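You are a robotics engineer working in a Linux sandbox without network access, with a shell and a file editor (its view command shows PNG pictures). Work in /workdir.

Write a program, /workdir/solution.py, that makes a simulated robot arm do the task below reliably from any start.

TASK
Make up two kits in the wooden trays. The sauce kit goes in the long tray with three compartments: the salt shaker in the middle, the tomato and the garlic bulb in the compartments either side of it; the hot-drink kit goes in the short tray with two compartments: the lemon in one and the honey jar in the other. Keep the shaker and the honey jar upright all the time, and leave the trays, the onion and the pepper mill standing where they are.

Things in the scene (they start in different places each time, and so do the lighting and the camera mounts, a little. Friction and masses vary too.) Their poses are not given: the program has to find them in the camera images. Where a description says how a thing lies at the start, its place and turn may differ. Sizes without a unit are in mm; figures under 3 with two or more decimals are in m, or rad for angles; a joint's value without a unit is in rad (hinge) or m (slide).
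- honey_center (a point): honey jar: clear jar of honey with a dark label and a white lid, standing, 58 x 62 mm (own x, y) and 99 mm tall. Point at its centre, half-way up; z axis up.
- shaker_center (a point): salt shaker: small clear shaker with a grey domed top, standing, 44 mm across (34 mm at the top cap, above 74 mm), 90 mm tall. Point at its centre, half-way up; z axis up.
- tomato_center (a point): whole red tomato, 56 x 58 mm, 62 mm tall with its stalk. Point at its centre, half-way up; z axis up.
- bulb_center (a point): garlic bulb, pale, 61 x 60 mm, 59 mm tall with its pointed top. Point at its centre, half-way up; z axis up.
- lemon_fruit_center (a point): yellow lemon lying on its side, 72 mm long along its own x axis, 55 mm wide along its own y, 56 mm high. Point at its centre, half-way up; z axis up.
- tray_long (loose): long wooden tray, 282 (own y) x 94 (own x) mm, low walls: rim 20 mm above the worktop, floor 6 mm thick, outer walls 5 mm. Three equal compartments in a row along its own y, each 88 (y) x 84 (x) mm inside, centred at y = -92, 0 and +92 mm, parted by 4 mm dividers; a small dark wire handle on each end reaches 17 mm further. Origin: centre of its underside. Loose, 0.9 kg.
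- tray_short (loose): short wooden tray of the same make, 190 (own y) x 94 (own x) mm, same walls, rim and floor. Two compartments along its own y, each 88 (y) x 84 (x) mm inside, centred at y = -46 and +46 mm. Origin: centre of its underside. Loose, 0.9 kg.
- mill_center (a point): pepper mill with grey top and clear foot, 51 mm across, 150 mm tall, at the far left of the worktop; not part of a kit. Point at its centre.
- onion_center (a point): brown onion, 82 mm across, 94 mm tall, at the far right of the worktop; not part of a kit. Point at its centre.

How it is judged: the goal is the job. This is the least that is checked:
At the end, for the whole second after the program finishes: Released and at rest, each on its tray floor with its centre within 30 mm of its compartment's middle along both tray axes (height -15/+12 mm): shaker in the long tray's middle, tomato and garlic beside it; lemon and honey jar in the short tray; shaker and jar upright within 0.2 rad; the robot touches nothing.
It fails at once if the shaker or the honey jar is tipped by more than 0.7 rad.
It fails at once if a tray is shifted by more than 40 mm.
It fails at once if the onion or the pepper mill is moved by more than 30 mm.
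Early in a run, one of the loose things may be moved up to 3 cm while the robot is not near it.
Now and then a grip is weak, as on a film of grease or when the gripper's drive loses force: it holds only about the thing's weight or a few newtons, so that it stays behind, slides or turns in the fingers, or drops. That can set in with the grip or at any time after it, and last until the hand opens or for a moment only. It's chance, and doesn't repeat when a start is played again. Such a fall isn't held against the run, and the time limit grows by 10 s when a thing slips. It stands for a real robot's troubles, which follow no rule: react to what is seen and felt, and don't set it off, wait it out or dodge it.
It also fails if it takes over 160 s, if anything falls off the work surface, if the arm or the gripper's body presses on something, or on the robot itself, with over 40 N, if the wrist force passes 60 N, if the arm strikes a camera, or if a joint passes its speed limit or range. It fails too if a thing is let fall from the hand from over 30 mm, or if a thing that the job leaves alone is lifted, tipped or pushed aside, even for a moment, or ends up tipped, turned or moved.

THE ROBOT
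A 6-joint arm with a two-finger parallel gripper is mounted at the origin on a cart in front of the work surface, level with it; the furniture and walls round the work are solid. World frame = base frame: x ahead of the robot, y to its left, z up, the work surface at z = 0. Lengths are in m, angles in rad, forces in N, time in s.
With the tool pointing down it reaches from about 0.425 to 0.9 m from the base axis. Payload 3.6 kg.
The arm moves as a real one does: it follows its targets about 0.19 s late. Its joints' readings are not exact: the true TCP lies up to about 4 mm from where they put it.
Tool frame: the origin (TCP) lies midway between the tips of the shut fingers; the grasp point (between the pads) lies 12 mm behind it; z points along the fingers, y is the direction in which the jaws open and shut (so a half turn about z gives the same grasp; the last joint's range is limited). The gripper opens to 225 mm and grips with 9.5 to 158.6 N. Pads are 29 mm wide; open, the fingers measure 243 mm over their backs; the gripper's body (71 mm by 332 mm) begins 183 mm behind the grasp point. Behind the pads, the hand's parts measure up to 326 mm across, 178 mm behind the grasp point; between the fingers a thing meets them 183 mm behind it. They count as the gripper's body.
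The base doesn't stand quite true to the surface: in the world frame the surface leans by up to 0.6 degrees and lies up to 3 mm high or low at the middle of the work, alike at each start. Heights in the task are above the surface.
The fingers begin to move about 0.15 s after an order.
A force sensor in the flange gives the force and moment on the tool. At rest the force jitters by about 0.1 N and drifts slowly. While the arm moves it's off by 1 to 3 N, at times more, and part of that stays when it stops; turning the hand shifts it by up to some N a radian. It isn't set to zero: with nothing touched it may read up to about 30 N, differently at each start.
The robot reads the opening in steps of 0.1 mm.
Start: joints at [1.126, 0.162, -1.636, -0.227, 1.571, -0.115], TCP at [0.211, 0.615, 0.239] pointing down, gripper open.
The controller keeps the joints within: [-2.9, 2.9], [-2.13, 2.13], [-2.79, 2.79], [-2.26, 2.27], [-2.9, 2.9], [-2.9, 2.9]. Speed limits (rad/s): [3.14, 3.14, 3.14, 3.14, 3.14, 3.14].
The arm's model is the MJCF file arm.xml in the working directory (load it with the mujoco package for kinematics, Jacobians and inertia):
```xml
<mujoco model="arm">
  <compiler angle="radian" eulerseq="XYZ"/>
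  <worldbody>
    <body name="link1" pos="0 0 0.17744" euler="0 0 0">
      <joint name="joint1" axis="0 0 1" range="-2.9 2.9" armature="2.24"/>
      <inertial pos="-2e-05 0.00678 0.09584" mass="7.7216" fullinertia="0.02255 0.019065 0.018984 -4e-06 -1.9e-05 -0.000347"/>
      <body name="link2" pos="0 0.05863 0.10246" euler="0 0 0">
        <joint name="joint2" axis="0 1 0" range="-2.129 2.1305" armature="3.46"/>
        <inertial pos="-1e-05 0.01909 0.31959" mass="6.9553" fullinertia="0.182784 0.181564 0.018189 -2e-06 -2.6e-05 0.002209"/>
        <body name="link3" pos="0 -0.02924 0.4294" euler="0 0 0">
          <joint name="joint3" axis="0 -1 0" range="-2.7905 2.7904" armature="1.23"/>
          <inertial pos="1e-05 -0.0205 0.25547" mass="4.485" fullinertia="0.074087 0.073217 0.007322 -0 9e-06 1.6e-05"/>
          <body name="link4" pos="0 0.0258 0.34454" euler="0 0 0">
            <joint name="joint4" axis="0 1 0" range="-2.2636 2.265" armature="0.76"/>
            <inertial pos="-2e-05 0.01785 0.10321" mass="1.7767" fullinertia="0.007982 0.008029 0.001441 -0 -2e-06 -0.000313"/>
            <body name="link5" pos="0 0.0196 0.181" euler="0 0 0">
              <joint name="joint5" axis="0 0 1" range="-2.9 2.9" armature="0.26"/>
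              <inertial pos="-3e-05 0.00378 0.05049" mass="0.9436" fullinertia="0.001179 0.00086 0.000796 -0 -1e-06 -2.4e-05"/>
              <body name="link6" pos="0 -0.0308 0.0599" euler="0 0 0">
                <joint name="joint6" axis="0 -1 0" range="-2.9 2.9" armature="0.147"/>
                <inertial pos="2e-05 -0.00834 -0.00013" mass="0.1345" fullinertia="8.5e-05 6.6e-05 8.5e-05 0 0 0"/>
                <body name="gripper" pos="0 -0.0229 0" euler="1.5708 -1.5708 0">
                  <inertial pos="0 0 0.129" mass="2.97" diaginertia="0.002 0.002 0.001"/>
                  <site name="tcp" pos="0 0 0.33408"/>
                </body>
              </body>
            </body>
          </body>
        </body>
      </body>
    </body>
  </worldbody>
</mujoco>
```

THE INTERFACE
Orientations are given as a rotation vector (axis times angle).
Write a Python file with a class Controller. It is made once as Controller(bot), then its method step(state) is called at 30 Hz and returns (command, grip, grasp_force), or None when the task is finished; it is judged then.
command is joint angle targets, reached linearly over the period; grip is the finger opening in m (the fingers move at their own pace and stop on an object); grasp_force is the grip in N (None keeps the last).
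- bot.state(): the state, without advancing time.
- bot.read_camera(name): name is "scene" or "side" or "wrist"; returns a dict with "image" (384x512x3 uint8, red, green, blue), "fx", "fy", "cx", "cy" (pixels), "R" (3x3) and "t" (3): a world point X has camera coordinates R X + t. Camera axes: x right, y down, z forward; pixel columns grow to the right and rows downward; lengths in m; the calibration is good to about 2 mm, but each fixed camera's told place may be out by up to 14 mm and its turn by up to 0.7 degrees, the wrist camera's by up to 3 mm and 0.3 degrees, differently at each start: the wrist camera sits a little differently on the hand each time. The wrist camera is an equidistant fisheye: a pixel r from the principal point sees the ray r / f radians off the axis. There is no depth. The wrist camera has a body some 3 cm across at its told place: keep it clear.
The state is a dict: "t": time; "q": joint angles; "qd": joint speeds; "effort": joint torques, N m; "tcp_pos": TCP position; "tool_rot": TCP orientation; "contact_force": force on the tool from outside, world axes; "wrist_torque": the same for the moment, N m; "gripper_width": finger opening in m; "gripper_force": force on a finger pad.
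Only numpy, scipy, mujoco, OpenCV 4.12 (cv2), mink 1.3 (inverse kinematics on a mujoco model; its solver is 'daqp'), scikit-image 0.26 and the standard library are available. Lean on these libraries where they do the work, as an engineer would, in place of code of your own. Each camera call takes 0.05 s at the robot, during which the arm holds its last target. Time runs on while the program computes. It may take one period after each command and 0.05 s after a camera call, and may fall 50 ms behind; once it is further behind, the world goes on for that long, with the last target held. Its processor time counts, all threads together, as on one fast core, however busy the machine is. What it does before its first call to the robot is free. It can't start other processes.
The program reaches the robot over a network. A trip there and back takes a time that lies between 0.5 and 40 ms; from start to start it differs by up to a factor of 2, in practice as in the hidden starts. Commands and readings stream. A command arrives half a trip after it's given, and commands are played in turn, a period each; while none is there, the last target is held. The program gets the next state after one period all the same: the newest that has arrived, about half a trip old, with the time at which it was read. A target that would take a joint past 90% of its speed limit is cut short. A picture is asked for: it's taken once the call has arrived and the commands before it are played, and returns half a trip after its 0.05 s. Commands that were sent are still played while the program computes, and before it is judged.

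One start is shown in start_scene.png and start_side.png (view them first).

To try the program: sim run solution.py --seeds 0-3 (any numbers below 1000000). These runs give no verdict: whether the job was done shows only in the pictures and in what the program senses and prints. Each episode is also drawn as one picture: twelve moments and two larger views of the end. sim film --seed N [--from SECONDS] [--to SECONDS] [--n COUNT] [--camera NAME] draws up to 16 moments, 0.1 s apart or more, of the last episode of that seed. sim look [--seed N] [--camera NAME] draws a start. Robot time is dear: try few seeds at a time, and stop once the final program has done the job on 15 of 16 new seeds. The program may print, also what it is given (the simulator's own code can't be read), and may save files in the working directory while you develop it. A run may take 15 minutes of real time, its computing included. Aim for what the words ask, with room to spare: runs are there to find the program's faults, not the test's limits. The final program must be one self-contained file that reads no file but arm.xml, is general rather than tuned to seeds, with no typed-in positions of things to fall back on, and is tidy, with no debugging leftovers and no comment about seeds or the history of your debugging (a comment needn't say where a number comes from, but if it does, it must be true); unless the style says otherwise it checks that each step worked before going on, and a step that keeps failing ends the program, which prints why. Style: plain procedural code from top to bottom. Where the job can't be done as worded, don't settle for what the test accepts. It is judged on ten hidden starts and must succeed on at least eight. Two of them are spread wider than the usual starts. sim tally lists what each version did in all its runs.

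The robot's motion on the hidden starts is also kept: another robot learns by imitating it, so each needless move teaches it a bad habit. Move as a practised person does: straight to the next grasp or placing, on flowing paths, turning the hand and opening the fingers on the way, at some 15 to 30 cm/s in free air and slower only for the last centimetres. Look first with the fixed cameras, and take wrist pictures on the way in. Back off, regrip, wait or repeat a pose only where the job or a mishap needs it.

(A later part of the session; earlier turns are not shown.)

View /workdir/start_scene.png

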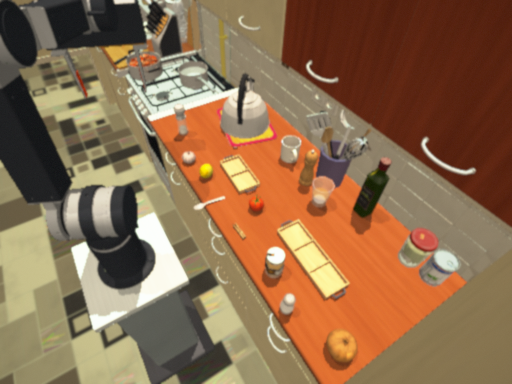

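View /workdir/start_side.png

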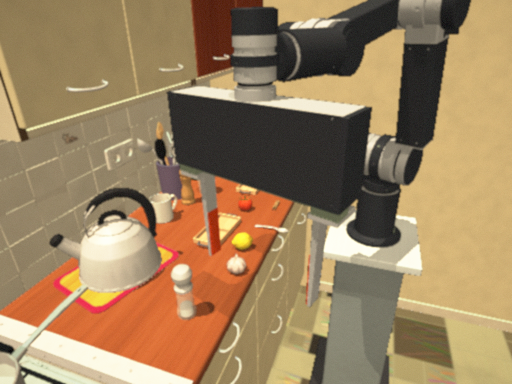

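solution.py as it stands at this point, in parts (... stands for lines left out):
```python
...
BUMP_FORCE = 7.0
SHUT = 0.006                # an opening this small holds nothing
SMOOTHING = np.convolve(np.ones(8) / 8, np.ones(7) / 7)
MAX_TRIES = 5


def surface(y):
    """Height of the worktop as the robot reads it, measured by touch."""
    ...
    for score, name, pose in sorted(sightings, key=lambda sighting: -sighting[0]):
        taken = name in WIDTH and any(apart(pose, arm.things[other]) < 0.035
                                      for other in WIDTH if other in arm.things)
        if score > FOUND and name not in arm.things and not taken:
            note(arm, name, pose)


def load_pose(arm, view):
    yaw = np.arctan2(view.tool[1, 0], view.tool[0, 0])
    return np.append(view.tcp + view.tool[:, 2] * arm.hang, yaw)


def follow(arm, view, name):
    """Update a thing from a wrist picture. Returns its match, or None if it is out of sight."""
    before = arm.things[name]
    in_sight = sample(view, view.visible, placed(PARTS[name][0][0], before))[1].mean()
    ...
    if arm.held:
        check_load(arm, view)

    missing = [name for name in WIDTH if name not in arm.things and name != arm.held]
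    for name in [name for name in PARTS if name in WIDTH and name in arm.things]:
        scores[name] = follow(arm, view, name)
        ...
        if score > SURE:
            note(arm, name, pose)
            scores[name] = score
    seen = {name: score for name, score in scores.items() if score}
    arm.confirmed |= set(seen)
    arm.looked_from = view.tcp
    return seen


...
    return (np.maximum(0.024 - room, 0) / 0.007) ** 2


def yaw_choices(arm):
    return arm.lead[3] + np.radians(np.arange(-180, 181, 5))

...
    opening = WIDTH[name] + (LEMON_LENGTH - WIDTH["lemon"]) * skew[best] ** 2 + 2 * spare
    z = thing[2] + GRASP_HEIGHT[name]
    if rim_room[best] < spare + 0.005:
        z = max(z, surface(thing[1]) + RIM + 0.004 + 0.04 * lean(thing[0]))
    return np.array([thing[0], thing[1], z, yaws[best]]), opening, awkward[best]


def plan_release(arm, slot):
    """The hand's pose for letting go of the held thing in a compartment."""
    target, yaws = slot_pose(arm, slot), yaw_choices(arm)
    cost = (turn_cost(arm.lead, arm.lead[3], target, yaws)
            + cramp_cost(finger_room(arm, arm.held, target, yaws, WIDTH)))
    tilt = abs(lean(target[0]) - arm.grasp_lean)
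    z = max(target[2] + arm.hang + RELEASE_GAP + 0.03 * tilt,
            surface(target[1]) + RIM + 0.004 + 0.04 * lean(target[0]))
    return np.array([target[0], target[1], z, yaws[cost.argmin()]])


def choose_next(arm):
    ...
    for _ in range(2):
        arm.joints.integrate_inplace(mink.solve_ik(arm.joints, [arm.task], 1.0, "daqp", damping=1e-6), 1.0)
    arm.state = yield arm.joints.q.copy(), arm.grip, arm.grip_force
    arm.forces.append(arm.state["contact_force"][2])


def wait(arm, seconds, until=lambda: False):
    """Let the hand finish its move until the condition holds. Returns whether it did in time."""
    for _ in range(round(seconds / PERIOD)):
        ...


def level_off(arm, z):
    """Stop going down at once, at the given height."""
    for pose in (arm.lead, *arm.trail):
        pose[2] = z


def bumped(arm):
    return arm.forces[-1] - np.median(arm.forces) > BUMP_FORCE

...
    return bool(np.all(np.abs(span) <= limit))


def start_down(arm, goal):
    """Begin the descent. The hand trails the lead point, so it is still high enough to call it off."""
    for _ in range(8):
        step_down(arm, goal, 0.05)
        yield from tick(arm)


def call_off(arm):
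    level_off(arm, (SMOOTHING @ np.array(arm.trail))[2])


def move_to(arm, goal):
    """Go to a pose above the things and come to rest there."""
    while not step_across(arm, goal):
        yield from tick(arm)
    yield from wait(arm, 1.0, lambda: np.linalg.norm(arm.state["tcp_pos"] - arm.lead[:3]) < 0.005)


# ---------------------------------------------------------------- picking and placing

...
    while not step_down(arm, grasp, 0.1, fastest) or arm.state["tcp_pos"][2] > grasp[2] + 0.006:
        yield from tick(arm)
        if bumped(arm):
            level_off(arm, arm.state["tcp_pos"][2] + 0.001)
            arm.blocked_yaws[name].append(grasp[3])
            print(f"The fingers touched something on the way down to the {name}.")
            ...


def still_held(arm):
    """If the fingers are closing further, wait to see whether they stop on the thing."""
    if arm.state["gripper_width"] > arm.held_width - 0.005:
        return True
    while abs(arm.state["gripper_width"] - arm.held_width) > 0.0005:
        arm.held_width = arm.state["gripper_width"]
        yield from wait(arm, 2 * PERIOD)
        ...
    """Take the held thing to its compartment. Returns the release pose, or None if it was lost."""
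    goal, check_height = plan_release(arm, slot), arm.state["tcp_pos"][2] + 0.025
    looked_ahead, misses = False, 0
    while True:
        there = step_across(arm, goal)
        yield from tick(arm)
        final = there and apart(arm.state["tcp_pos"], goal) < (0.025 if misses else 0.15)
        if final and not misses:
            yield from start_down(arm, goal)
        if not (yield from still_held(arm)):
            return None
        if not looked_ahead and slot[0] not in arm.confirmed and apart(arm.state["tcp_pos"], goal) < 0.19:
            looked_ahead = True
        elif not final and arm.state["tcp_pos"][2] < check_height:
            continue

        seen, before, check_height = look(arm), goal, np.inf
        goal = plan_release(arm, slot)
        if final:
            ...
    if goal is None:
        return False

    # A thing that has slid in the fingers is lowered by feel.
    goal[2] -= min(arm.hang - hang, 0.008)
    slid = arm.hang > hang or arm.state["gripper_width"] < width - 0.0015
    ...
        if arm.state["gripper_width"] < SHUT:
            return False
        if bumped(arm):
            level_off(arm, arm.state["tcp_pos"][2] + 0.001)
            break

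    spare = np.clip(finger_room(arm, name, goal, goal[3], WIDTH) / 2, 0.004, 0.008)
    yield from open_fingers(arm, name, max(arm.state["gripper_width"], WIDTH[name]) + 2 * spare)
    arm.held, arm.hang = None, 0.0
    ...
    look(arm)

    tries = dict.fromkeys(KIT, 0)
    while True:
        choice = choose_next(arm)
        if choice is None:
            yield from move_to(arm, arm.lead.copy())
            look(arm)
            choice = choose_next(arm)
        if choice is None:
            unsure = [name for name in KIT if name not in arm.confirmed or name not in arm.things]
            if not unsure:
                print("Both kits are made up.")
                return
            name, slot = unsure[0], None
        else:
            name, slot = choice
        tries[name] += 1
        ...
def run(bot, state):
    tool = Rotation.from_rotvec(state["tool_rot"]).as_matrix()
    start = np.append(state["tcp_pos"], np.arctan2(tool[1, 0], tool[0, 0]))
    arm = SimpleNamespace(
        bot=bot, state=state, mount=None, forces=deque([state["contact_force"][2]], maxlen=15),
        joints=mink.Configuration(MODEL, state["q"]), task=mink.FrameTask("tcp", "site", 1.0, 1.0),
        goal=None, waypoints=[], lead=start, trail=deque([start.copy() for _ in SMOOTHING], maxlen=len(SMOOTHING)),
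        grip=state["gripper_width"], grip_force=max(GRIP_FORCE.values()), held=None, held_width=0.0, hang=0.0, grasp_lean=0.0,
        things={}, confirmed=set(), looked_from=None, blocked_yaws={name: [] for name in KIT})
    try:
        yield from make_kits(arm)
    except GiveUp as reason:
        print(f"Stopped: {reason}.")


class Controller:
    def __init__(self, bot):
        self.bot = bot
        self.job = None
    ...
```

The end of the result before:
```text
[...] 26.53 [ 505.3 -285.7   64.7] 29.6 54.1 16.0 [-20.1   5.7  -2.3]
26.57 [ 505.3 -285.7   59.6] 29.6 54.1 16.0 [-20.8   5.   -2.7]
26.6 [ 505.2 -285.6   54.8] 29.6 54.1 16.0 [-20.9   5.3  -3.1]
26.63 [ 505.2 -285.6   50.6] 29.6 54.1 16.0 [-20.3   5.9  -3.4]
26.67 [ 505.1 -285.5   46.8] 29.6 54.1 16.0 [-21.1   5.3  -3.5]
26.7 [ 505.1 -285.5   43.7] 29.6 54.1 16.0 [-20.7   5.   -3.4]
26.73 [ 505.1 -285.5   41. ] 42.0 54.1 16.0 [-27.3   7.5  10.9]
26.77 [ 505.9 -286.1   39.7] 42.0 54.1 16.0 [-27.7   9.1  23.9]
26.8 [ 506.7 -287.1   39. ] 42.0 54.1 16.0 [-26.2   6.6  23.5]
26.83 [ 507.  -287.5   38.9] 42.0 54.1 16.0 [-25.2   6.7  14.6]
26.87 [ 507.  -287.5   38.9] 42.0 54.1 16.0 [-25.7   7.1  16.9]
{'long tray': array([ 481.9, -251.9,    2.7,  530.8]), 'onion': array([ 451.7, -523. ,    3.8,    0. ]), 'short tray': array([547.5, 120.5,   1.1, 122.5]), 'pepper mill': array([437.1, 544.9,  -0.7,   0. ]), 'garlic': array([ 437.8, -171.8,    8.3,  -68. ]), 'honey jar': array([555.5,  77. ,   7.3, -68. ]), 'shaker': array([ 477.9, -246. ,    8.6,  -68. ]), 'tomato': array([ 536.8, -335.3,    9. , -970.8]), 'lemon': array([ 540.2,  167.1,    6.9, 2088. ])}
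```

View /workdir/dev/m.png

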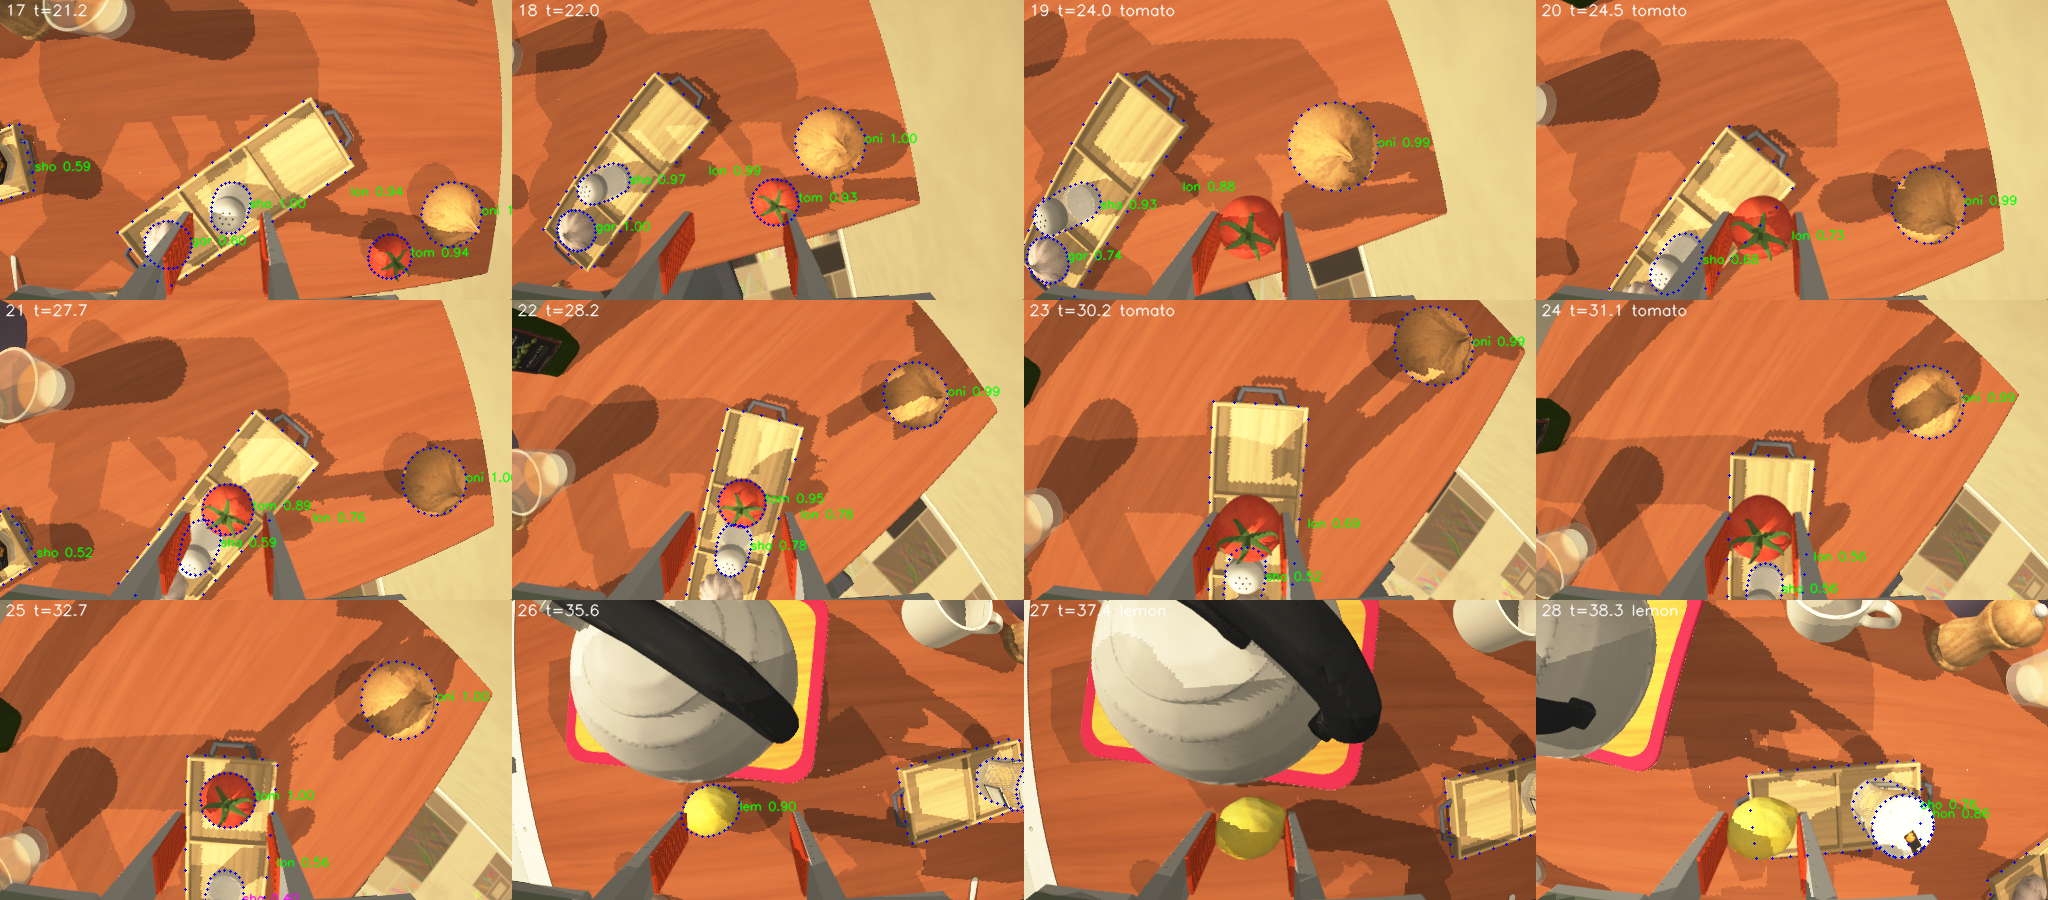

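```bash
cd /workdir; python - <<'E'
s=open('solution.py').read()
def rep(a,b):
    global s
    assert s.count(a)==1,a
    s=s.replace(a,b)
# doubtful sightings
rep('''        if score > FOUND and name not in arm.things and not taken:
            note(arm, name, pose)
''','''        if score > FOUND and name not in arm.things and not taken:
            note(arm, name, pose)
            if name in KIT and score < 0.75:
                arm.doubtful.add(name)
''')
a=s.index('    missing = [name for name in WIDTH if name not in arm.things and');b=s.index('    seen = {name: score for')
s=s[:a]+'''    wanted = []
    for name in [name for name in PARTS if name in WIDTH and name != arm.held]:
        known = name in arm.things and name not in arm.doubtful
        scores[name] = follow(arm, view, name) if known else None
        if known and (scores[name] != 0 or name not in KIT):
            account_for(view, name, arm.things[name])
        else:
            wanted.append(name)
    for name, (score, pose) in find_things(view, wanted).items():
        if score > SURE or name in arm.things and apart(pose, arm.things[name]) < 0.04:
            note(arm, name, pose)
            scores[name] = score
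'''+s[b:]
rep('''    arm.confirmed |= set(seen)
''','''    arm.confirmed |= set(seen)
    arm.doubtful -= set(seen)
''')
rep('''"""Update a thing from a wrist picture. Returns its match, or None if it is out of sight."""''','''"""Update a thing from a wrist picture. Returns its match: 0 if it is gone, None if not in view."""''')
# slips while going down
rep('''def start_down(arm, goal):''','''def slipping(arm):
    return arm.held is not None and arm.state["gripper_width"] < arm.held_width - 0.005


def start_down(arm, goal):''')
rep('''    for _ in range(8):
        step_down''','''    for _ in range(8):
        if slipping(arm):
            return
        step_down''')
rep('''    """If the fingers are closing further, wait to see whether they stop on the thing."""
    if arm.state["gripper_width"] > arm.held_width - 0.005:
        return True
''','''    """If the fingers are closing further, stop and see whether they come to rest on the thing."""
    if not slipping(arm):
        return True
    if arm.lead[2] < arm.state["tcp_pos"][2]:
        pull_up(arm)
''')
s=s.replace('level_off(arm, arm.state["tcp_pos"][2] + 0.001)','pull_up(arm)')
rep('''def call_off(arm):
    level_off(arm, (SMOOTHING @ np.array(arm.trail))[2])


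''','')
rep('''def bumped(arm):''','''def call_off(arm):
    """End a descent where the commands have got to."""
    level_off(arm, (SMOOTHING @ np.array(arm.trail))[2])


def pull_up(arm):
    """End a descent where the hand is now."""
    level_off(arm, arm.state["tcp_pos"][2] + 0.001)


def bumped(arm):''')
rep('''    """Stop going down at once, at the given height."""
''','')
rep('''def plan_release(arm, slot):''','''def release_height(arm, x, y):
    """The TCP's height with the held thing just off a tray's floor and the fingertips above the rim."""
    tilt = abs(lean(x) - arm.grasp_lean)
    return max(surface(y) + TRAY_FLOOR + arm.hang + RELEASE_GAP + 0.03 * tilt, above_rim(x, y))


def plan_release(arm, slot):''')
rep('''    tilt = abs(lean(target[0]) - arm.grasp_lean)
    z = max(target[2] + arm.hang + RELEASE_GAP + 0.03 * tilt,
            surface(target[1]) + RIM + 0.004 + 0.04 * lean(target[0]))
    return np.array([target[0], target[1], z, yaws[cost.argmin()]])
''','''    return np.array([*target[:2], release_height(arm, *target[:2]), yaws[cost.argmin()]])
''')
rep('z = max(z, surface(thing[1]) + RIM + 0.004 + 0.04 * lean(thing[0]))','z = max(z, above_rim(*thing[:2]))')
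rep('''def yaw_choices(arm):''','''def above_rim(x, y):
    """The least height of the TCP at which both fingertips clear a tray's rim."""
    return surface(y) + RIM + 0.004 + 0.04 * lean(x)


def yaw_choices(arm):''')
a=s.index('    # A thing that has slid in the fingers is lowered by feel.');b=s.index('    spare = np.clip(finger_room(arm, name, goal')
s=s[:a]+'''    while True:
        # A thing that has slid in the fingers is lowered by feel.
        slid = arm.hang > hang or arm.state["gripper_width"] < width - 0.0015
        goal[2] = max(release_height(arm, *goal[:2]) - min(arm.hang - hang, 0.008), above_rim(*goal[:2]))
        if step_down(arm, goal, 0.02 if slid else 0.05) and arm.state["tcp_pos"][2] < goal[2] + 0.002:
            break
        yield from tick(arm)
        if not (yield from still_held(arm)):
            return False
        if bumped(arm):
            pull_up(arm)
            break

'''+s[b:]
# watchdog
rep('''    arm.forces.append(arm.state["contact_force"][2])
''','''    arm.forces.append(arm.state["contact_force"][2])
    if arm.state["t"] > arm.deadline:
        raise GiveUp("the arm does not get where it is sent")
''')
rep('''        choice = choose_next(arm)
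        if choice is None:
            yield''','''        arm.deadline = arm.state["t"] + TRY_SECONDS
        choice = choose_next(arm)
        if choice is None:
            yield''')
rep('MAX_TRIES = 5\n','MAX_TRIES = 5\nTRY_SECONDS = 35\n')
a=s.index('    arm = SimpleNamespace(\n');b=s.index('    try:\n        yield from make_kits')
s=s[:a]+'''    arm = SimpleNamespace(
        bot=bot, state=state, deadline=np.inf,
        forces=deque([state["contact_force"][2]], maxlen=15),
        # Motion: the lead point, its recent trail, and the route it is on.
        joints=mink.Configuration(MODEL, state["q"]), task=mink.FrameTask("tcp", "site", 1.0, 1.0),
        lead=start, trail=deque([start.copy() for _ in SMOOTHING], maxlen=len(SMOOTHING)),
        goal=None, waypoints=[],
        # The gripper and its load; hang is how far the load's underside is below the TCP.
        grip=state["gripper_width"], grip_force=None,
        held=None, held_width=0.0, hang=0.0, grasp_lean=0.0,
        # Poses of the things; confirmed by the wrist camera, or doubtful from a weak first sighting.
        things={}, confirmed=set(), doubtful=set(), blocked_yaws={name: [] for name in KIT},
        mount=None, looked_from=None)
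'''+s[b:]
rep('grip_force=None,','grip_force=max(GRIP_FORCE.values()),')
open('solution.py','w').write(s)
E
sed -n '330,$p' solution.py; awk 'length>118' solution.py; python -m pyflakes solution.py 2>&1 | head; wc -l solution.py
```

```bash
cd /workdir; export OMP_NUM_THREADS=1; (python dev/stress.py 400 0 1 40 & python dev/stress.py 500 1 0 40 & python dev/fake.py | grep -v Both | awk '{print $1,$NF}' | tr '\n' ';'; wait)
```

```text
    shifts = grid(np.ptp(WORK_X) / 2, 0.08, 0.01 if name in TRAY_HALF else 0.005)
    return best_fit(view, name, centres, shifts, yaws)


def track(view, name, pose):
    """Look for a thing where it was last seen, and within 5 cm if it isn't there."""
    here = refine(view, name, pose)
    if here[0] > (0.9 if name == "lemon" else 0.75):
        return here
    turns = (0, 0.06, -0.06) if name in TRAY_HALF else (0, 0.8, 1.6, -0.8) if name == "lemon" else (0,)
    shifts = grid(0.05, 0.05, 0.005)
    shifts = shifts[np.linalg.norm(shifts, axis=1) <= 0.05]
    near = best_fit(view, name, [pose[:3]], shifts, pose[3] + np.array(turns), pull=1.5)
    return near if near[0] > here[0] + 0.05 else here


def account_for(view, name, pose):
    """Take a located thing out of the picture, so that nothing else is matched to it."""
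    solid = placed(np.vstack([points for points, _, _ in PARTS[name]]), pose)
    if name in TRAY_HALF:
        inside = cv2.fillConvexPoly(np.zeros_like(view.visible), silhouette(view, solid), 1)
        wood = cv2.dilate(inside, None, iterations=3) * view.colour["wood"]
        view.colour["filled"] -= wood
        view.colour["wood"] -= wood
    else:
        hide(view, solid)


def find_things(view, names):
    """Search a picture for the named things; look-alikes go to whichever fits best."""
    found = {}
    for group in (["long tray"], ["short tray"], WIDTH):
        fits = {name: search(view, name) for name in group if name in names}
        while fits:
            name = max(fits, key=lambda other: fits[other][0])
            score, pose = fits.pop(name)
            if score < FOUND:
                break
            found[name] = score, pose
            account_for(view, name, pose)
            for other, (before, there) in fits.items():
                if before >= FOUND and apart(there, pose) < 0.25:
                    now = match(view, other, there)[0]
                    fits[other] = search(view, other) if now < before - 0.1 else (now, there)
    return found


# ---------------------------------------------------------------- keeping track of the things

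def gap_to(name, pose, spots):
    """Horizontal distance from spots (..., 2) to a thing's footprint, a tray's handles included."""
    local = np.abs((spots - pose[:2]) @ spin(pose[3])[:2, :2])
    if name in TRAY_HALF:
        half = TRAY_HALF[name]
        return np.minimum(*[np.linalg.norm(np.maximum(local - size, 0), axis=-1)
                            for size in (half, (0.032, half[1] + 0.017))])
    if name == "lemon":
        local = np.maximum(local - ((LEMON_LENGTH - WIDTH[name]) / 2, 0), 0)
    return np.linalg.norm(local, axis=-1) - WIDTH[name] / 2


def note(arm, name, pose):
    """Record a thing's pose, resting on the worktop or on a tray's floor."""
    in_tray = name in KIT and any(gap_to(tray, arm.things[tray], pose[:2]) == 0
                                  for tray in TRAY_HALF if tray in arm.things)
    arm.things[name] = np.array([pose[0], pose[1], surface(pose[1]) + TRAY_FLOOR * in_tray, pose[3]])


def survey(arm):
    """Find the things not yet located, with the fixed cameras."""
    sightings = []
    for camera in ("scene", "side"):
        view = take_picture(arm, camera)
        for name in PARTS:
            if name in arm.things:
                score, pose = track(view, name, arm.things[name])
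                account_for(view, name, pose if score > FOUND else arm.things[name])
        wanted = [name for name in (PARTS if camera == "scene" else WIDTH) if name not in arm.things]
        # The side camera sees the worktop at a shallow angle, so it counts for less.
        sightings += [(score - 0.15 * (camera == "side"), name, pose)
                      for name, (score, pose) in find_things(view, wanted).items()]
    for score, name, pose in sorted(sightings, key=lambda sighting: -sighting[0]):
        taken = name in WIDTH and any(apart(pose, arm.things[other]) < 0.035
                                      for other in WIDTH if other in arm.things)
        if score > FOUND and name not in arm.things and not taken:
            note(arm, name, pose)
            if name in KIT and score < 0.75:
                arm.doubtful.add(name)


def load_pose(arm, view):
    yaw = np.arctan2(view.tool[1, 0], view.tool[0, 0])
    return np.append(view.tcp + view.tool[:, 2] * arm.hang, yaw)


def check_load(arm, view):
    """See how far below the fingertips the held thing hangs, as it may have slid."""
    slides = np.arange(0, max(HEIGHT[arm.held] - arm.hang, 0.001), 0.003)
    score = match(view, arm.held, load_pose(arm, view), slides[:, None] * view.tool[:, 2])
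    if score.max() > max(FOUND, score[0] + 0.2):
        arm.hang += slides[score > score.max() - 0.05].mean()
    account_for(view, arm.held, load_pose(arm, view))


def follow(arm, view, name):
    """Update a thing from a wrist picture. Returns its match: 0 if it is gone, None if not in view."""
    before = arm.things[name]
    in_sight = sample(view, view.visible, placed(PARTS[name][0][0], before))[1].mean()
    if in_sight < 0.1:
        return None
    score, pose = track(view, name, before)
    if score > FOUND and (score > SURE or name not in arm.confirmed or apart(pose, before) < 0.006):
        note(arm, name, pose)
        return score
    if score > FOUND:       # it may have moved, but the view is poor
        arm.confirmed.discard(name)
        return None
    return 0.0 if in_sight > 0.9 else None


def look(arm):
    """Take a wrist picture and update everything in it. Returns the match of each thing seen."""
    view = take_picture(arm, "wrist")
    scores, unmasked = {}, view.visible.copy()
    for name in WIDTH:
        if name in arm.things or name == arm.held:
            account_for(view, name, load_pose(arm, view) if name == arm.held else arm.things[name])
    for name in TRAY_HALF:
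        scores[name] = follow(arm, view, name)
        account_for(view, name, arm.things[name])
    view.visible = unmasked
    if arm.held:
        check_load(arm, view)

    wanted = []
    for name in [name for name in PARTS if name in WIDTH and name != arm.held]:
        known = name in arm.things and name not in arm.doubtful
        scores[name] = follow(arm, view, name) if known else None
        if known and (scores[name] != 0 or name not in KIT):
            account_for(view, name, arm.things[name])
        else:
            wanted.append(name)
    for name, (score, pose) in find_things(view, wanted).items():
        if score > SURE or name in arm.things and apart(pose, arm.things[name]) < 0.04:
            note(arm, name, pose)
            scores[name] = score
    seen = {name: score for name, score in scores.items() if score}
    arm.confirmed |= set(seen)
    arm.doubtful -= set(seen)
    arm.looked_from = view.tcp
    return seen


# ---------------------------------------------------------------- choosing what to do

def slot_pose(arm, slot):
    tray, offset = slot
    pose = arm.things[tray]
    x, y, _ = placed(np.array([0, offset, 0]), pose)
    return np.array([x, y, surface(y) + TRAY_FLOOR, pose[3]])


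def in_slot(arm, name, slot):
    middle = slot_pose(arm, slot)
    offset = (arm.things[name][:3] - middle[:3]) @ spin(middle[3])
    return np.abs(offset[:2]).max() < min(0.024, 0.048 - WIDTH[name] / 2)


def finger_spots(centres, yaws, opening):
    """Points (..., 6, 2) along the backs of both fingers."""
    half = opening / 2 + FINGER_THICKNESS
    x, y, _ = box((-FINGER_HALF_WIDTH, 0, FINGER_HALF_WIDTH), (-half, half), (0,)).T
    cos, sin = np.cos(yaws)[..., None], np.sin(yaws)[..., None]
    return np.stack([cos * x - sin * y, sin * x + cos * y], -1) + centres[..., None, :2]


def finger_room(arm, name, centre, yaws, others):
    """Free space behind fingers that are shut on a thing at the centre, for each yaw."""
    spots = finger_spots(centre, yaws, WIDTH[name])
    gaps = [gap_to(other, arm.things[other], spots).min(-1)
            for other in others if other != name and other in arm.things]
    return np.min(gaps + [np.full(np.shape(yaws), 0.05)], axis=0)


def body_reach(yaws):
    """How far the gripper's body sticks out from the TCP along the world's x and y."""
    cos, sin = np.abs(np.cos(yaws)), np.abs(np.sin(yaws))
    half_x, half_y = BODY[-1, :2]
    return half_x * cos + half_y * sin, half_x * sin + half_y * cos


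def body_cost(x, y, yaws):
    """Penalty for bringing the gripper's body close to the side wall, the scenery or the cabinets."""
    reach_x, reach_y = body_reach(yaws)
    depth = SIDE_WALL_Y - (y - reach_y)
    for from_x, from_y, to_y in SCENERY:
        depth = np.maximum(depth, np.minimum(x + reach_x - from_x,
                                             np.minimum(y + reach_y - from_y, to_y - y + reach_y)))
    # A leaning hand is best held with its jaws along the cabinets, so that both fingertips are level.
    uneven = lean(x) * np.abs(np.sin(yaws))
    return (np.maximum(depth + 0.025, 0) / 0.008) ** 2 + 100 * (depth > -0.01) + 15 * uneven


def turn_cost(start, start_yaws, end, end_yaws):
    """Cost of going from one place and yaw to another: the turn, and the body's sweep on the way."""
    turn = end_yaws - start_yaws
    sweep = [body_cost(*(start[:2] + share * (end[:2] - start[:2])), start_yaws + share * turn)
             for share in (0.15, 0.4, 0.6, 0.85, 1.0)]
    beyond_range = np.abs(end_yaws - np.arctan2(end[1], end[0])) > 2.4
    return np.abs(turn) + np.max(sweep, axis=0) + 1000 * beyond_range


def cramp_cost(room):
    return (np.maximum(0.024 - room, 0) / 0.007) ** 2


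def above_rim(x, y):
    """The least height of the TCP at which both fingertips clear a tray's rim."""
    return surface(y) + RIM + 0.004 + 0.04 * lean(x)


def yaw_choices(arm):
    return arm.lead[3] + np.radians(np.arange(-180, 181, 5))


def plan_grasp(arm, name, slot):
    """The hand's pose and opening for picking a thing up, and how awkward that grasp is."""
    thing, target, yaws = arm.things[name], slot_pose(arm, slot), yaw_choices(arm)
    room = finger_room(arm, name, thing, yaws, WIDTH)
    rim_room = finger_room(arm, name, thing, yaws, TRAY_HALF)
    awkward = cramp_cost(room)
    if name not in UPRIGHT:
        awkward += np.minimum(cramp_cost(rim_room), 2.5)
    skew = np.abs(np.sin(yaws - thing[3])) * (name == "lemon")
    awkward += (skew / 0.25) ** 2
    for blocked in arm.blocked_yaws[name]:
        awkward += 10 * (np.abs(np.sin(yaws - blocked)) < 0.5)
    onward = (turn_cost(thing, yaws[:, None], target, yaws[None, :])
              + cramp_cost(finger_room(arm, name, target, yaws, WIDTH)))
    cost = turn_cost(arm.lead, arm.lead[3], thing, yaws) + awkward + 0.8 * onward.min(1) + 0.15 * np.abs(yaws)
    if apart(arm.lead, thing) < 0.01:       # turn at the last moment only for a good reason
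        cost += 3 * np.abs(yaws - arm.lead[3])
    best = cost.argmin()

    spare = np.clip(room[best] / 2, 0.005, 0.012)
    opening = WIDTH[name] + (LEMON_LENGTH - WIDTH["lemon"]) * skew[best] ** 2 + 2 * spare
    z = thing[2] + GRASP_HEIGHT[name]
    if rim_room[best] < spare + 0.005:
        z = max(z, above_rim(*thing[:2]))
    return np.array([thing[0], thing[1], z, yaws[best]]), opening, awkward[best]


def release_height(arm, x, y):
    """The TCP's height with the held thing just off a tray's floor and the fingertips above the rim."""
    tilt = abs(lean(x) - arm.grasp_lean)
    return max(surface(y) + TRAY_FLOOR + arm.hang + RELEASE_GAP + 0.03 * tilt, above_rim(x, y))


def plan_release(arm, slot):
    """The hand's pose for letting go of the held thing in a compartment."""
    target, yaws = slot_pose(arm, slot), yaw_choices(arm)
    cost = (turn_cost(arm.lead, arm.lead[3], target, yaws)
            + cramp_cost(finger_room(arm, arm.held, target, yaws, WIDTH)))
    return np.array([*target[:2], release_height(arm, *target[:2]), yaws[cost.argmin()]])


def choose_next(arm):
    """The next (item, slot) of the shortest round that finishes both kits; None if none is left."""
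    rounds = []
    for sauce, drink in itertools.product((1, -1), repeat=2):
        slots = {"shaker": ("long tray", 0.0),
                 "tomato": ("long tray", 0.092 * sauce), "garlic": ("long tray", -0.092 * sauce),
                 "lemon": ("short tray", 0.046 * drink), "honey jar": ("short tray", -0.046 * drink)}
        ends = {name: slot_pose(arm, slots[name]) for name in KIT
                if name in arm.things and not in_slot(arm, name, slots[name])}
        if not ends:
            return None
        carry = sum(apart(arm.things[name], ends[name]) + 5 for name in ends)
        between = {(a, b): apart(ends[a], arm.things[b]) for a in ends for b in ends}
        for first in ends:
            rest = min(sum(between[pair] for pair in itertools.pairwise((first, *order)))
                       for order in itertools.permutations(set(ends) - {first}))
            occupied = any(gap_to(other, arm.things[other], ends[first][:2]) < 0.032
                           for other in ends if other != first)
            rounds.append((carry + apart(arm.lead, arm.things[first]) + rest + 3 * occupied, first, slots[first]))
    # A cramped item waits, as its neighbours may be cleared away first.
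    shortest = {name: (cost, slot) for cost, name, slot in sorted(rounds, reverse=True)}
    name = min(shortest, key=lambda item: shortest[item][0] + 0.1 * plan_grasp(arm, item, shortest[item][1])[2])
    return name, shortest[name][1]


# ---------------------------------------------------------------- moving

def lean(x):
    """How far the hand leans back from upright, to keep the wrist in front of the wall cabinets."""
    return np.arcsin(0.005 * np.logaddexp(0, (x - WRIST_MAX_X) / 0.005) / WRIST_HEIGHT)


def tick(arm):
    """Send one command along the smoothed trail of the lead point."""
    arm.trail.append(arm.lead.copy())
    pose = SMOOTHING @ np.array(arm.trail)
    rotation = Rotation.from_euler("xzy", [np.pi, pose[3], -lean(pose[0])]).as_matrix()
    arm.task.set_target(mink.SE3.from_rotation_and_translation(mink.SO3.from_matrix(rotation), pose[:3]))
    for _ in range(2):
        arm.joints.integrate_inplace(mink.solve_ik(arm.joints, [arm.task], 1.0, "daqp", damping=1e-6), 1.0)
    arm.state = yield arm.joints.q.copy(), arm.grip, arm.grip_force
    arm.forces.append(arm.state["contact_force"][2])
    if arm.state["t"] > arm.deadline:
        raise GiveUp("the arm does not get where it is sent")


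def wait(arm, seconds, until=lambda: False):
    """Let the hand finish its move until the condition holds. Returns whether it did in time."""
    for _ in range(round(seconds / PERIOD)):
        if until():
            return True
        yield from tick(arm)
    return until()


def level_off(arm, z):
    for pose in (arm.lead, *arm.trail):
        pose[2] = z


def call_off(arm):
    """End a descent where the commands have got to."""
    level_off(arm, (SMOOTHING @ np.array(arm.trail))[2])


def pull_up(arm):
< truncated lines 333-356 >
...e], 0.005)[0] + 0.004


def ceiling(poses):
    """Greatest height of the TCP for each pose. It slopes down to where the hand is under the cabinets."""
    x, y, _, yaws = poses.T
    camera = CAMERA_OFFSET[0] * np.cos(yaws) + CAMERA_OFFSET[1] * np.sin(yaws) + CAMERA_RADIUS
    reach = np.maximum(body_reach(yaws)[0], camera)
    return surface(y) + UNDER_CABINET - reach * lean(x) + np.maximum(CABINET_X - x - reach, 0)


def leg_length(start, end):
    """Length of a horizontal move, stretched if its turn takes longer than its travel."""
    return max(apart(start, end), abs(end[3] - start[3]) * TRAVEL_SPEED / TURN_SPEED, 1e-6)


def poses_along(corners, distances=None):
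    """Distances along a route and the poses there; without distances, closely spaced ones."""
    marks = np.cumsum([0] + [leg_length(*leg) for leg in itertools.pairwise(corners)])
    if distances is None:
        distances = np.linspace(0, marks[-1], int(marks[-1] / 0.008) + 2)
    return distances, np.stack([np.interp(distances, marks, axis) for axis in np.transpose(corners)], -1)


def plan_detour(arm, goal):
    """No waypoint if the straight way fits under the cabinets; else the best one round the obstacle."""
    def cost(waypoints, margin):
        distances, poses = poses_along([arm.lead, *waypoints, goal])
        squeeze = np.maximum(lowest_safe(arm, poses, margin) + LEAST_HEADROOM - ceiling(poses), 0)
        return distances[-1] + 1000 * squeeze.sum() * distances[1], squeeze.any()

    if apart(arm.lead, goal) < 0.03 or not cost([], 0.015)[1]:
        return []
    choices = [[]] + [[np.append(x, (arm.lead + share * (goal - arm.lead))[1:])]
                      for x in (0.385, 0.43, 0.475, 0.52) for share in (0.05, 0.3, 0.5, 0.7, 0.95)]
    return min(choices, key=lambda waypoints: cost(waypoints, 0.025)[0])


def step_across(arm, goal):
    """Advance the lead point on the taut path to just above the goal. Returns whether it is there."""
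    if goal is not arm.goal:
        arm.goal, arm.waypoints = goal, plan_detour(arm, goal)
    corners = [arm.lead.copy(), *arm.waypoints, goal]
    distances, poses = poses_along(corners)
    wanted = np.maximum(lowest_safe(arm, poses) + HEADROOM, goal[2])
    rise = np.minimum(wanted, ceiling(poses)) - arm.lead[2]
    if rise[0] > 0.004:
        step, climb = 0.0, min(rise.max(), VERTICAL_SPEED * PERIOD)
    else:
        slope = np.max(rise[1:] / distances[1:])
        speed = VERTICAL_SPEED + (TRAVEL_SPEED - VERTICAL_SPEED) / np.hypot(1, slope)
        step = distances[-1] if distances[-1] < 1e-4 else min(distances[-1], speed * PERIOD / np.hypot(1, slope))
        climb = max(slope * step, rise[0], -VERTICAL_SPEED * PERIOD)
    arm.lead[:] = poses_along(corners, step)[1]
    arm.lead[2] = min(corners[0][2] + climb, ceiling(arm.lead))
    if step >= leg_length(*corners[:2]):
        arm.waypoints = []
    return step == distances[-1]


def step_down(arm, goal, slowest, fastest=VERTICAL_SPEED):
    """Lower the lead point towards the goal, easing off near it. Returns whether it is there."""
    span = goal - arm.lead
    speed = np.clip(slowest + 7 * (-span[2] - 0.005), slowest, fastest)
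    limit = np.array([0.08, 0.08, speed, 0.8]) * PERIOD
    arm.lead += np.clip(span, -limit, limit)
    return bool(np.all(np.abs(span) <= limit))


def slipping(arm):
    return arm.held is not None and arm.state["gripper_width"] < arm.held_width - 0.005


def start_down(arm, goal):
    """Begin the descent. The hand trails the lead point, so it is still high enough to call it off."""
    for _ in range(8):
        if slipping(arm):
            return
        step_down(arm, goal, 0.05)
        yield from tick(arm)


def move_to(arm, goal):
    """Go to a pose above the things and come to rest there."""
    while not step_across(arm, goal):
        yield from tick(arm)
    yield from wait(arm, 1.0, lambda: np.linalg.norm(arm.state["tcp_pos"] - arm.lead[:3]) < 0.005)


# ---------------------------------------------------------------- picking and placing

def is_tight(name, opening):
    return opening < WIDTH[name] + 0.018


def approach(arm, name, slot):
    """Fly in over a thing, looking on the way. Returns the grasp, or None if there is none to make."""
    grasp, opening, _ = plan_grasp(arm, name, slot)
    left, looked_ahead, misses = False, False, 0
    while misses < 3:
        there = step_across(arm, grasp)
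        yield from tick(arm)
        tcp = arm.state["tcp_pos"]
        leaving = not left and (hand_is_clear(arm) or there and tcp[2] > arm.lead[2] - 0.01)
        left = left or leaving
        if not left:
            continue
        arm.grip = opening
        careful = misses > 0 or is_tight(name, opening)
        final = (there and abs(arm.state["gripper_width"] - opening) < 0.04
                 and apart(tcp, grasp) < (0.025 if careful else 0.15))
        if final and not careful:
            yield from start_down(arm, grasp)
        elif not looked_ahead and name not in arm.confirmed and apart(tcp, grasp) < 0.19:
            looked_ahead = True
        elif not final and not (leaving and np.linalg.norm(tcp - arm.looked_from) > 0.02):
            continue

        seen, before = look(arm), grasp
        grasp, opening, _ = plan_grasp(arm, name, slot)
        done = in_slot(arm, name, slot)
        if final:
            steady = apart(grasp, before) < 0.007 and abs(grasp[3] - before[3]) < 0.2
            if steady and not done and seen.get(name, 0) > (FOUND if careful else 0.6):
                arm.grip = opening
                return grasp
            call_off(arm)
            misses += 1
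        if done:
            return None
    print(f"The {name} is not where it was expected.")
    del arm.things[name]
    return None


def open_fingers(arm, name, opening):
    """Open the fingers, and wait only until they have let go."""
    width, arm.grip = arm.state["gripper_width"], opening
    if not (yield from wait(arm, 1.5, lambda: arm.state["gripper_width"] > width + 0.002)):
        raise GiveUp(f"the fingers do not let go of the {name}")


def close_fingers(arm, name):
    """Close the fingers. Returns whether they stopped on something of the right width."""
    opening, arm.grip, arm.grip_force = arm.state["gripper_width"], 0.0, GRIP_FORCE[name]
    widths = deque([0.0, 1.0], maxlen=3)
    for _ in range(45):
        yield from tick(arm)
        widths.append(arm.state["gripper_width"])
        if np.ptp(widths) < 0.0005 and (widths[-1] < opening - 0.003 or arm.state["gripper_force"] > 3):
            break
    return abs(widths[-1] - WIDTH[name]) < 0.018


def lift_off(arm, slot):
    """Start the carry. If the grip is felt to give way before the thing has risen, stay down."""
    start, goal = arm.lead.copy(), plan_release(arm, slot)
    # Tall things go straight up by their height, so that one that stays behind isn't dragged over.
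    straight_up = HEIGHT[arm.held] - arm.hang + 0.025 if arm.held in UPRIGHT else 0.0
    while straight_up > 0 or arm.state["tcp_pos"][2] < start[2] + 0.003:
        if straight_up > 0:
            straight_up -= VERTICAL_SPEED * PERIOD
            arm.lead[2] += VERTICAL_SPEED * PERIOD
        else:
            step_across(arm, goal)
        yield from tick(arm)
        if arm.state["gripper_force"] < 0.7 * arm.grip_force and arm.state["tcp_pos"][2] < start[2] + 0.001:
            for pose in (arm.lead, *arm.trail):
                pose[:] = start
            return False
    return True


def pick(arm, name, grasp, slot):
    """Come down on a thing, grip it and lift it. Returns whether it is in the fingers."""
    opening = arm.grip
    fastest = 0.1 if is_tight(name, opening) else VERTICAL_SPEED
    while not step_down(arm, grasp, 0.1, fastest) or arm.state["tcp_pos"][2] > grasp[2] + 0.006:
        yield from tick(arm)
        if bumped(arm):
            pull_up(arm)
            arm.blocked_yaws[name].append(grasp[3])
            print(f"The fingers touched something on the way down to the {name}.")
            return False

    pose = arm.things.pop(name)
    arm.confirmed.discard(name)
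    arm.held, arm.hang, arm.grasp_lean = name, grasp[2] - pose[2], lean(grasp[0])
    for _ in range(3):
        if not (yield from close_fingers(arm, name)):
            print(f"The fingers did not close properly on the {name}.")
            break
        if (yield from lift_off(arm, slot)):
            return True
        print(f"The grip on the {name} is weak.")
        yield from open_fingers(arm, name, opening)
    arm.held, arm.hang, arm.grip = None, 0.0, opening
    yield from wait(arm, 1.0, lambda: arm.state["gripper_width"] > opening - 0.005)
    arm.things[name] = pose
    return False


def still_held(arm):
    """If the fingers are closing further, stop and see whether they come to rest on the thing."""
    if not slipping(arm):
        return True
    if arm.lead[2] < arm.state["tcp_pos"][2]:
        pull_up(arm)
    while abs(arm.state["gripper_width"] - arm.held_width) > 0.0005:
        arm.held_width = arm.state["gripper_width"]
        yield from wait(arm, 2 * PERIOD)
        if arm.state["gripper_width"] < SHUT:
            return False
    look(arm)
    return True


def carry(arm, slot):
    """Take the held thing to its compartment. Returns the release pose, or None if it was lost."""
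    goal, check_height = plan_release(arm, slot), arm.state["tcp_pos"][2] + 0.025
    looked_ahead, misses = False, 0
    while True:
        there = step_across(arm, goal)
        yield from tick(arm)
        final = there and apart(arm.state["tcp_pos"], goal) < (0.025 if misses else 0.15)
        if final and not misses:
            yield from start_down(arm, goal)
        if not (yield from still_held(arm)):
            return None
        if not looked_ahead and slot[0] not in arm.confirmed and apart(arm.state["tcp_pos"], goal) < 0.19:
            looked_ahead = True
        elif not final and arm.state["tcp_pos"][2] < check_height:
            continue

        seen, before, check_height = look(arm), goal, np.inf
        goal = plan_release(arm, slot)
        if final:
            if slot[0] in seen and np.linalg.norm(goal[:3] - before[:3]) < 0.007 and abs(goal[3] - before[3]) < 0.2:
                return goal
            call_off(arm)
            misses += 1
            if misses == 4:
                print(f"The {slot[0]} is hard to see; going by its last known place.")
                return goal


def place(arm, slot):
    """Carry the held thing over, lower it and let go. Returns whether it stayed in the hand."""
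    name, hang, width = arm.held, arm.hang, arm.state["gripper_width"]
    arm.held_width = width
    goal = yield from carry(arm, slot)
    if goal is None:
        return False

    while True:
        # A thing that has slid in the fingers is lowered by feel.
        slid = arm.hang > hang or arm.state["gripper_width"] < width - 0.0015
        goal[2] = max(release_height(arm, *goal[:2]) - min(arm.hang - hang, 0.008), above_rim(*goal[:2]))
        if step_down(arm, goal, 0.02 if slid else 0.05) and arm.state["tcp_pos"][2] < goal[2] + 0.002:
            break
        yield from tick(arm)
        if not (yield from still_held(arm)):
            return False
        if bumped(arm):
            pull_up(arm)
            break

    spare = np.clip(finger_room(arm, name, goal, goal[3], WIDTH) / 2, 0.004, 0.008)
    yield from open_fingers(arm, name, max(arm.state["gripper_width"], WIDTH[name]) + 2 * spare)
    arm.held, arm.hang = None, 0.0
    note(arm, name, goal)
    return True


def recover(arm, name):
    """Find a thing that is out of sight: from above the last place, then along the worktop."""
    x, y, _ = arm.state["tcp_pos"]
    for spot in ((min(x, 0.5), y, 0.14, arm.lead[3]), (0.44, 0.3, 0.14, 0.0), (0.44, -0.3, 0.14, 0.0)):
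        yield from move_to(arm, np.array(spot))
        if name not in look(arm):
            survey(arm)
        if name in arm.things:
            return
    raise GiveUp(f"the {name} cannot be found")


def make_kits(arm):
    """The whole job."""
    survey(arm)
    for tray in TRAY_HALF:
        if tray not in arm.things:
            raise GiveUp(f"the {tray} cannot be found")
    look(arm)

    tries = dict.fromkeys(KIT, 0)
    while True:
        arm.deadline = arm.state["t"] + TRY_SECONDS
        choice = choose_next(arm)
        if choice is None:
            yield from move_to(arm, arm.lead.copy())
            look(arm)
            choice = choose_next(arm)
        if choice is None:
            unsure = [name for name in KIT if name not in arm.confirmed or name not in arm.things]
            if not unsure:
                print("Both kits are made up.")
                return
            name, slot = unsure[0], None
        else:
            name, slot = choice
        tries[name] += 1
        if tries[name] > MAX_TRIES:
            raise GiveUp(f"the {name} is not in its compartment after {MAX_TRIES} tries")

        if slot is None:
            arm.things.pop(name, None)
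        else:
            grasp = yield from approach(arm, name, slot)
            lifted = grasp is not None and (yield from pick(arm, name, grasp, slot))
            if lifted and not (yield from place(arm, slot)):
                print(f"The {name} slipped out of the fingers.")
                arm.held, arm.hang, arm.grip = None, 0.0, WIDTH[name] + 0.01
        if name not in arm.things:
            yield from recover(arm, name)


def run(bot, state):
    tool = Rotation.from_rotvec(state["tool_rot"]).as_matrix()
    start = np.append(state["tcp_pos"], np.arctan2(tool[1, 0], tool[0, 0]))
    arm = SimpleNamespace(
        bot=bot, state=state, deadline=np.inf,
        forces=deque([state["contact_force"][2]], maxlen=15),
        # Motion: the lead point, its recent trail, and the route it is on.
        joints=mink.Configuration(MODEL, state["q"]), task=mink.FrameTask("tcp", "site", 1.0, 1.0),
        lead=start, trail=deque([start.copy() for _ in SMOOTHING], maxlen=len(SMOOTHING)),
        goal=None, waypoints=[],
        # The gripper and its load; hang is how far the load's underside is below the TCP.
        grip=state["gripper_width"], grip_force=max(GRIP_FORCE.values()),
        held=None, held_width=0.0, hang=0.0, grasp_lean=0.0,
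        # Poses of the things; confirmed by the wrist camera, or doubtful from a weak first sighting.
        things={}, confirmed=set(), doubtful=set(), blocked_yaws={name: [] for name in KIT},
        mount=None, looked_from=None)
    try:
        yield from make_kits(arm)
    except GiveUp as reason:
        print(f"Stopped: {reason}.")


class Controller:
    def __init__(self, bot):
        self.bot = bot
        self.job = None

    def step(self, state):
        try:
            if self.job is None:
                self.job = run(self.bot, state)
                return next(self.job)
            return self.job.send(state)
        except StopIteration:
            return None
1045 solution.py
```

```text
24.733333333333334 9;25.3 9;23.8 9;27.766666666666666 9;26.7 9;23.533333333333335 9;25.2 9;25.3 9;25.0 9;23.766666666666666 9;25.7 9;24.766666666666666 9;25.233333333333334 9;24.7 9;23.966666666666665 9;27.2 9;23.566666666666666 9;23.3 9;25.0 9;25.266666666666666 9;26.066666666666666 9;21.966666666666665 9;23.933333333333334 9;23.966666666666665 9;24.566666666666666 9;24.7 9;515 1 27.8 {'cab': 19, 'wall': 68, 'wrist': 12, 'fing': (2, 'pepper mill', 52), 'load': (22, 'tomato', 'shaker', 426), 'kettle': 72, 'drop': 3} qd 0.9 q6 1.3 'Both kits are made up.\n'
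516 1 30.933333333333334 {'cab': 10, 'wall': 88, 'wrist': 11, 'fing': (15, 'lemon', 405), 'load': (19, 'shaker', 'tomato', 621), 'kettle': 70, 'drop': 3} qd 1.0 q6 2.1 'Stopped: the shaker is not in its compartment after 5 tries.\n'
['500', '1', '0', '40'] mean/max time 29.7 34.2 cpu 0.085 detours 27 bad 2
418 0 35.333333333333336 {'cab': 19, 'wall': 85, 'wrist': 12, 'fing': (3, 'tomato', 703), 'load': (24, 'garlic', 'shaker', 1000), 'kettle': 114, 'drop': 3} qd 0.8 q6 0.9 'The garlic slipped out of the fingers.\nThe tomato slipped out of the fingers.\nBoth kits are made up.\n'
431 0 35.7 {'cab': 28, 'wall': 29, 'wrist': 17, 'fing': (-13, 'honey jar', 570), 'load': (3, 'shaker', 'short tray', 970), 'kettle': 111, 'drop': 2} qd 1.0 q6 1.1 'The honey jar slipped out of the fingers.\nThe shaker slipped out of the fingers.\nBoth kits are made up.\n'
438 0 49.63333333333333 {'cab': 18, 'wall': 53, 'wrist': 12, 'fing': (-3, 'honey jar', 1144), 'load': (12, 'shaker', 'honey jar', 1174), 'kettle': 58, 'drop': 3} qd 1.1 q6 1.1 'ut of the fingers.\nThe tomato slipped out of the fingers.\nThe garlic slipped out of the fingers.\nBoth kits are made up.\n'
['400', '0', '1', '40'] mean/max time 34.8 60.7 cpu 0.108 detours 30 bad 3
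```

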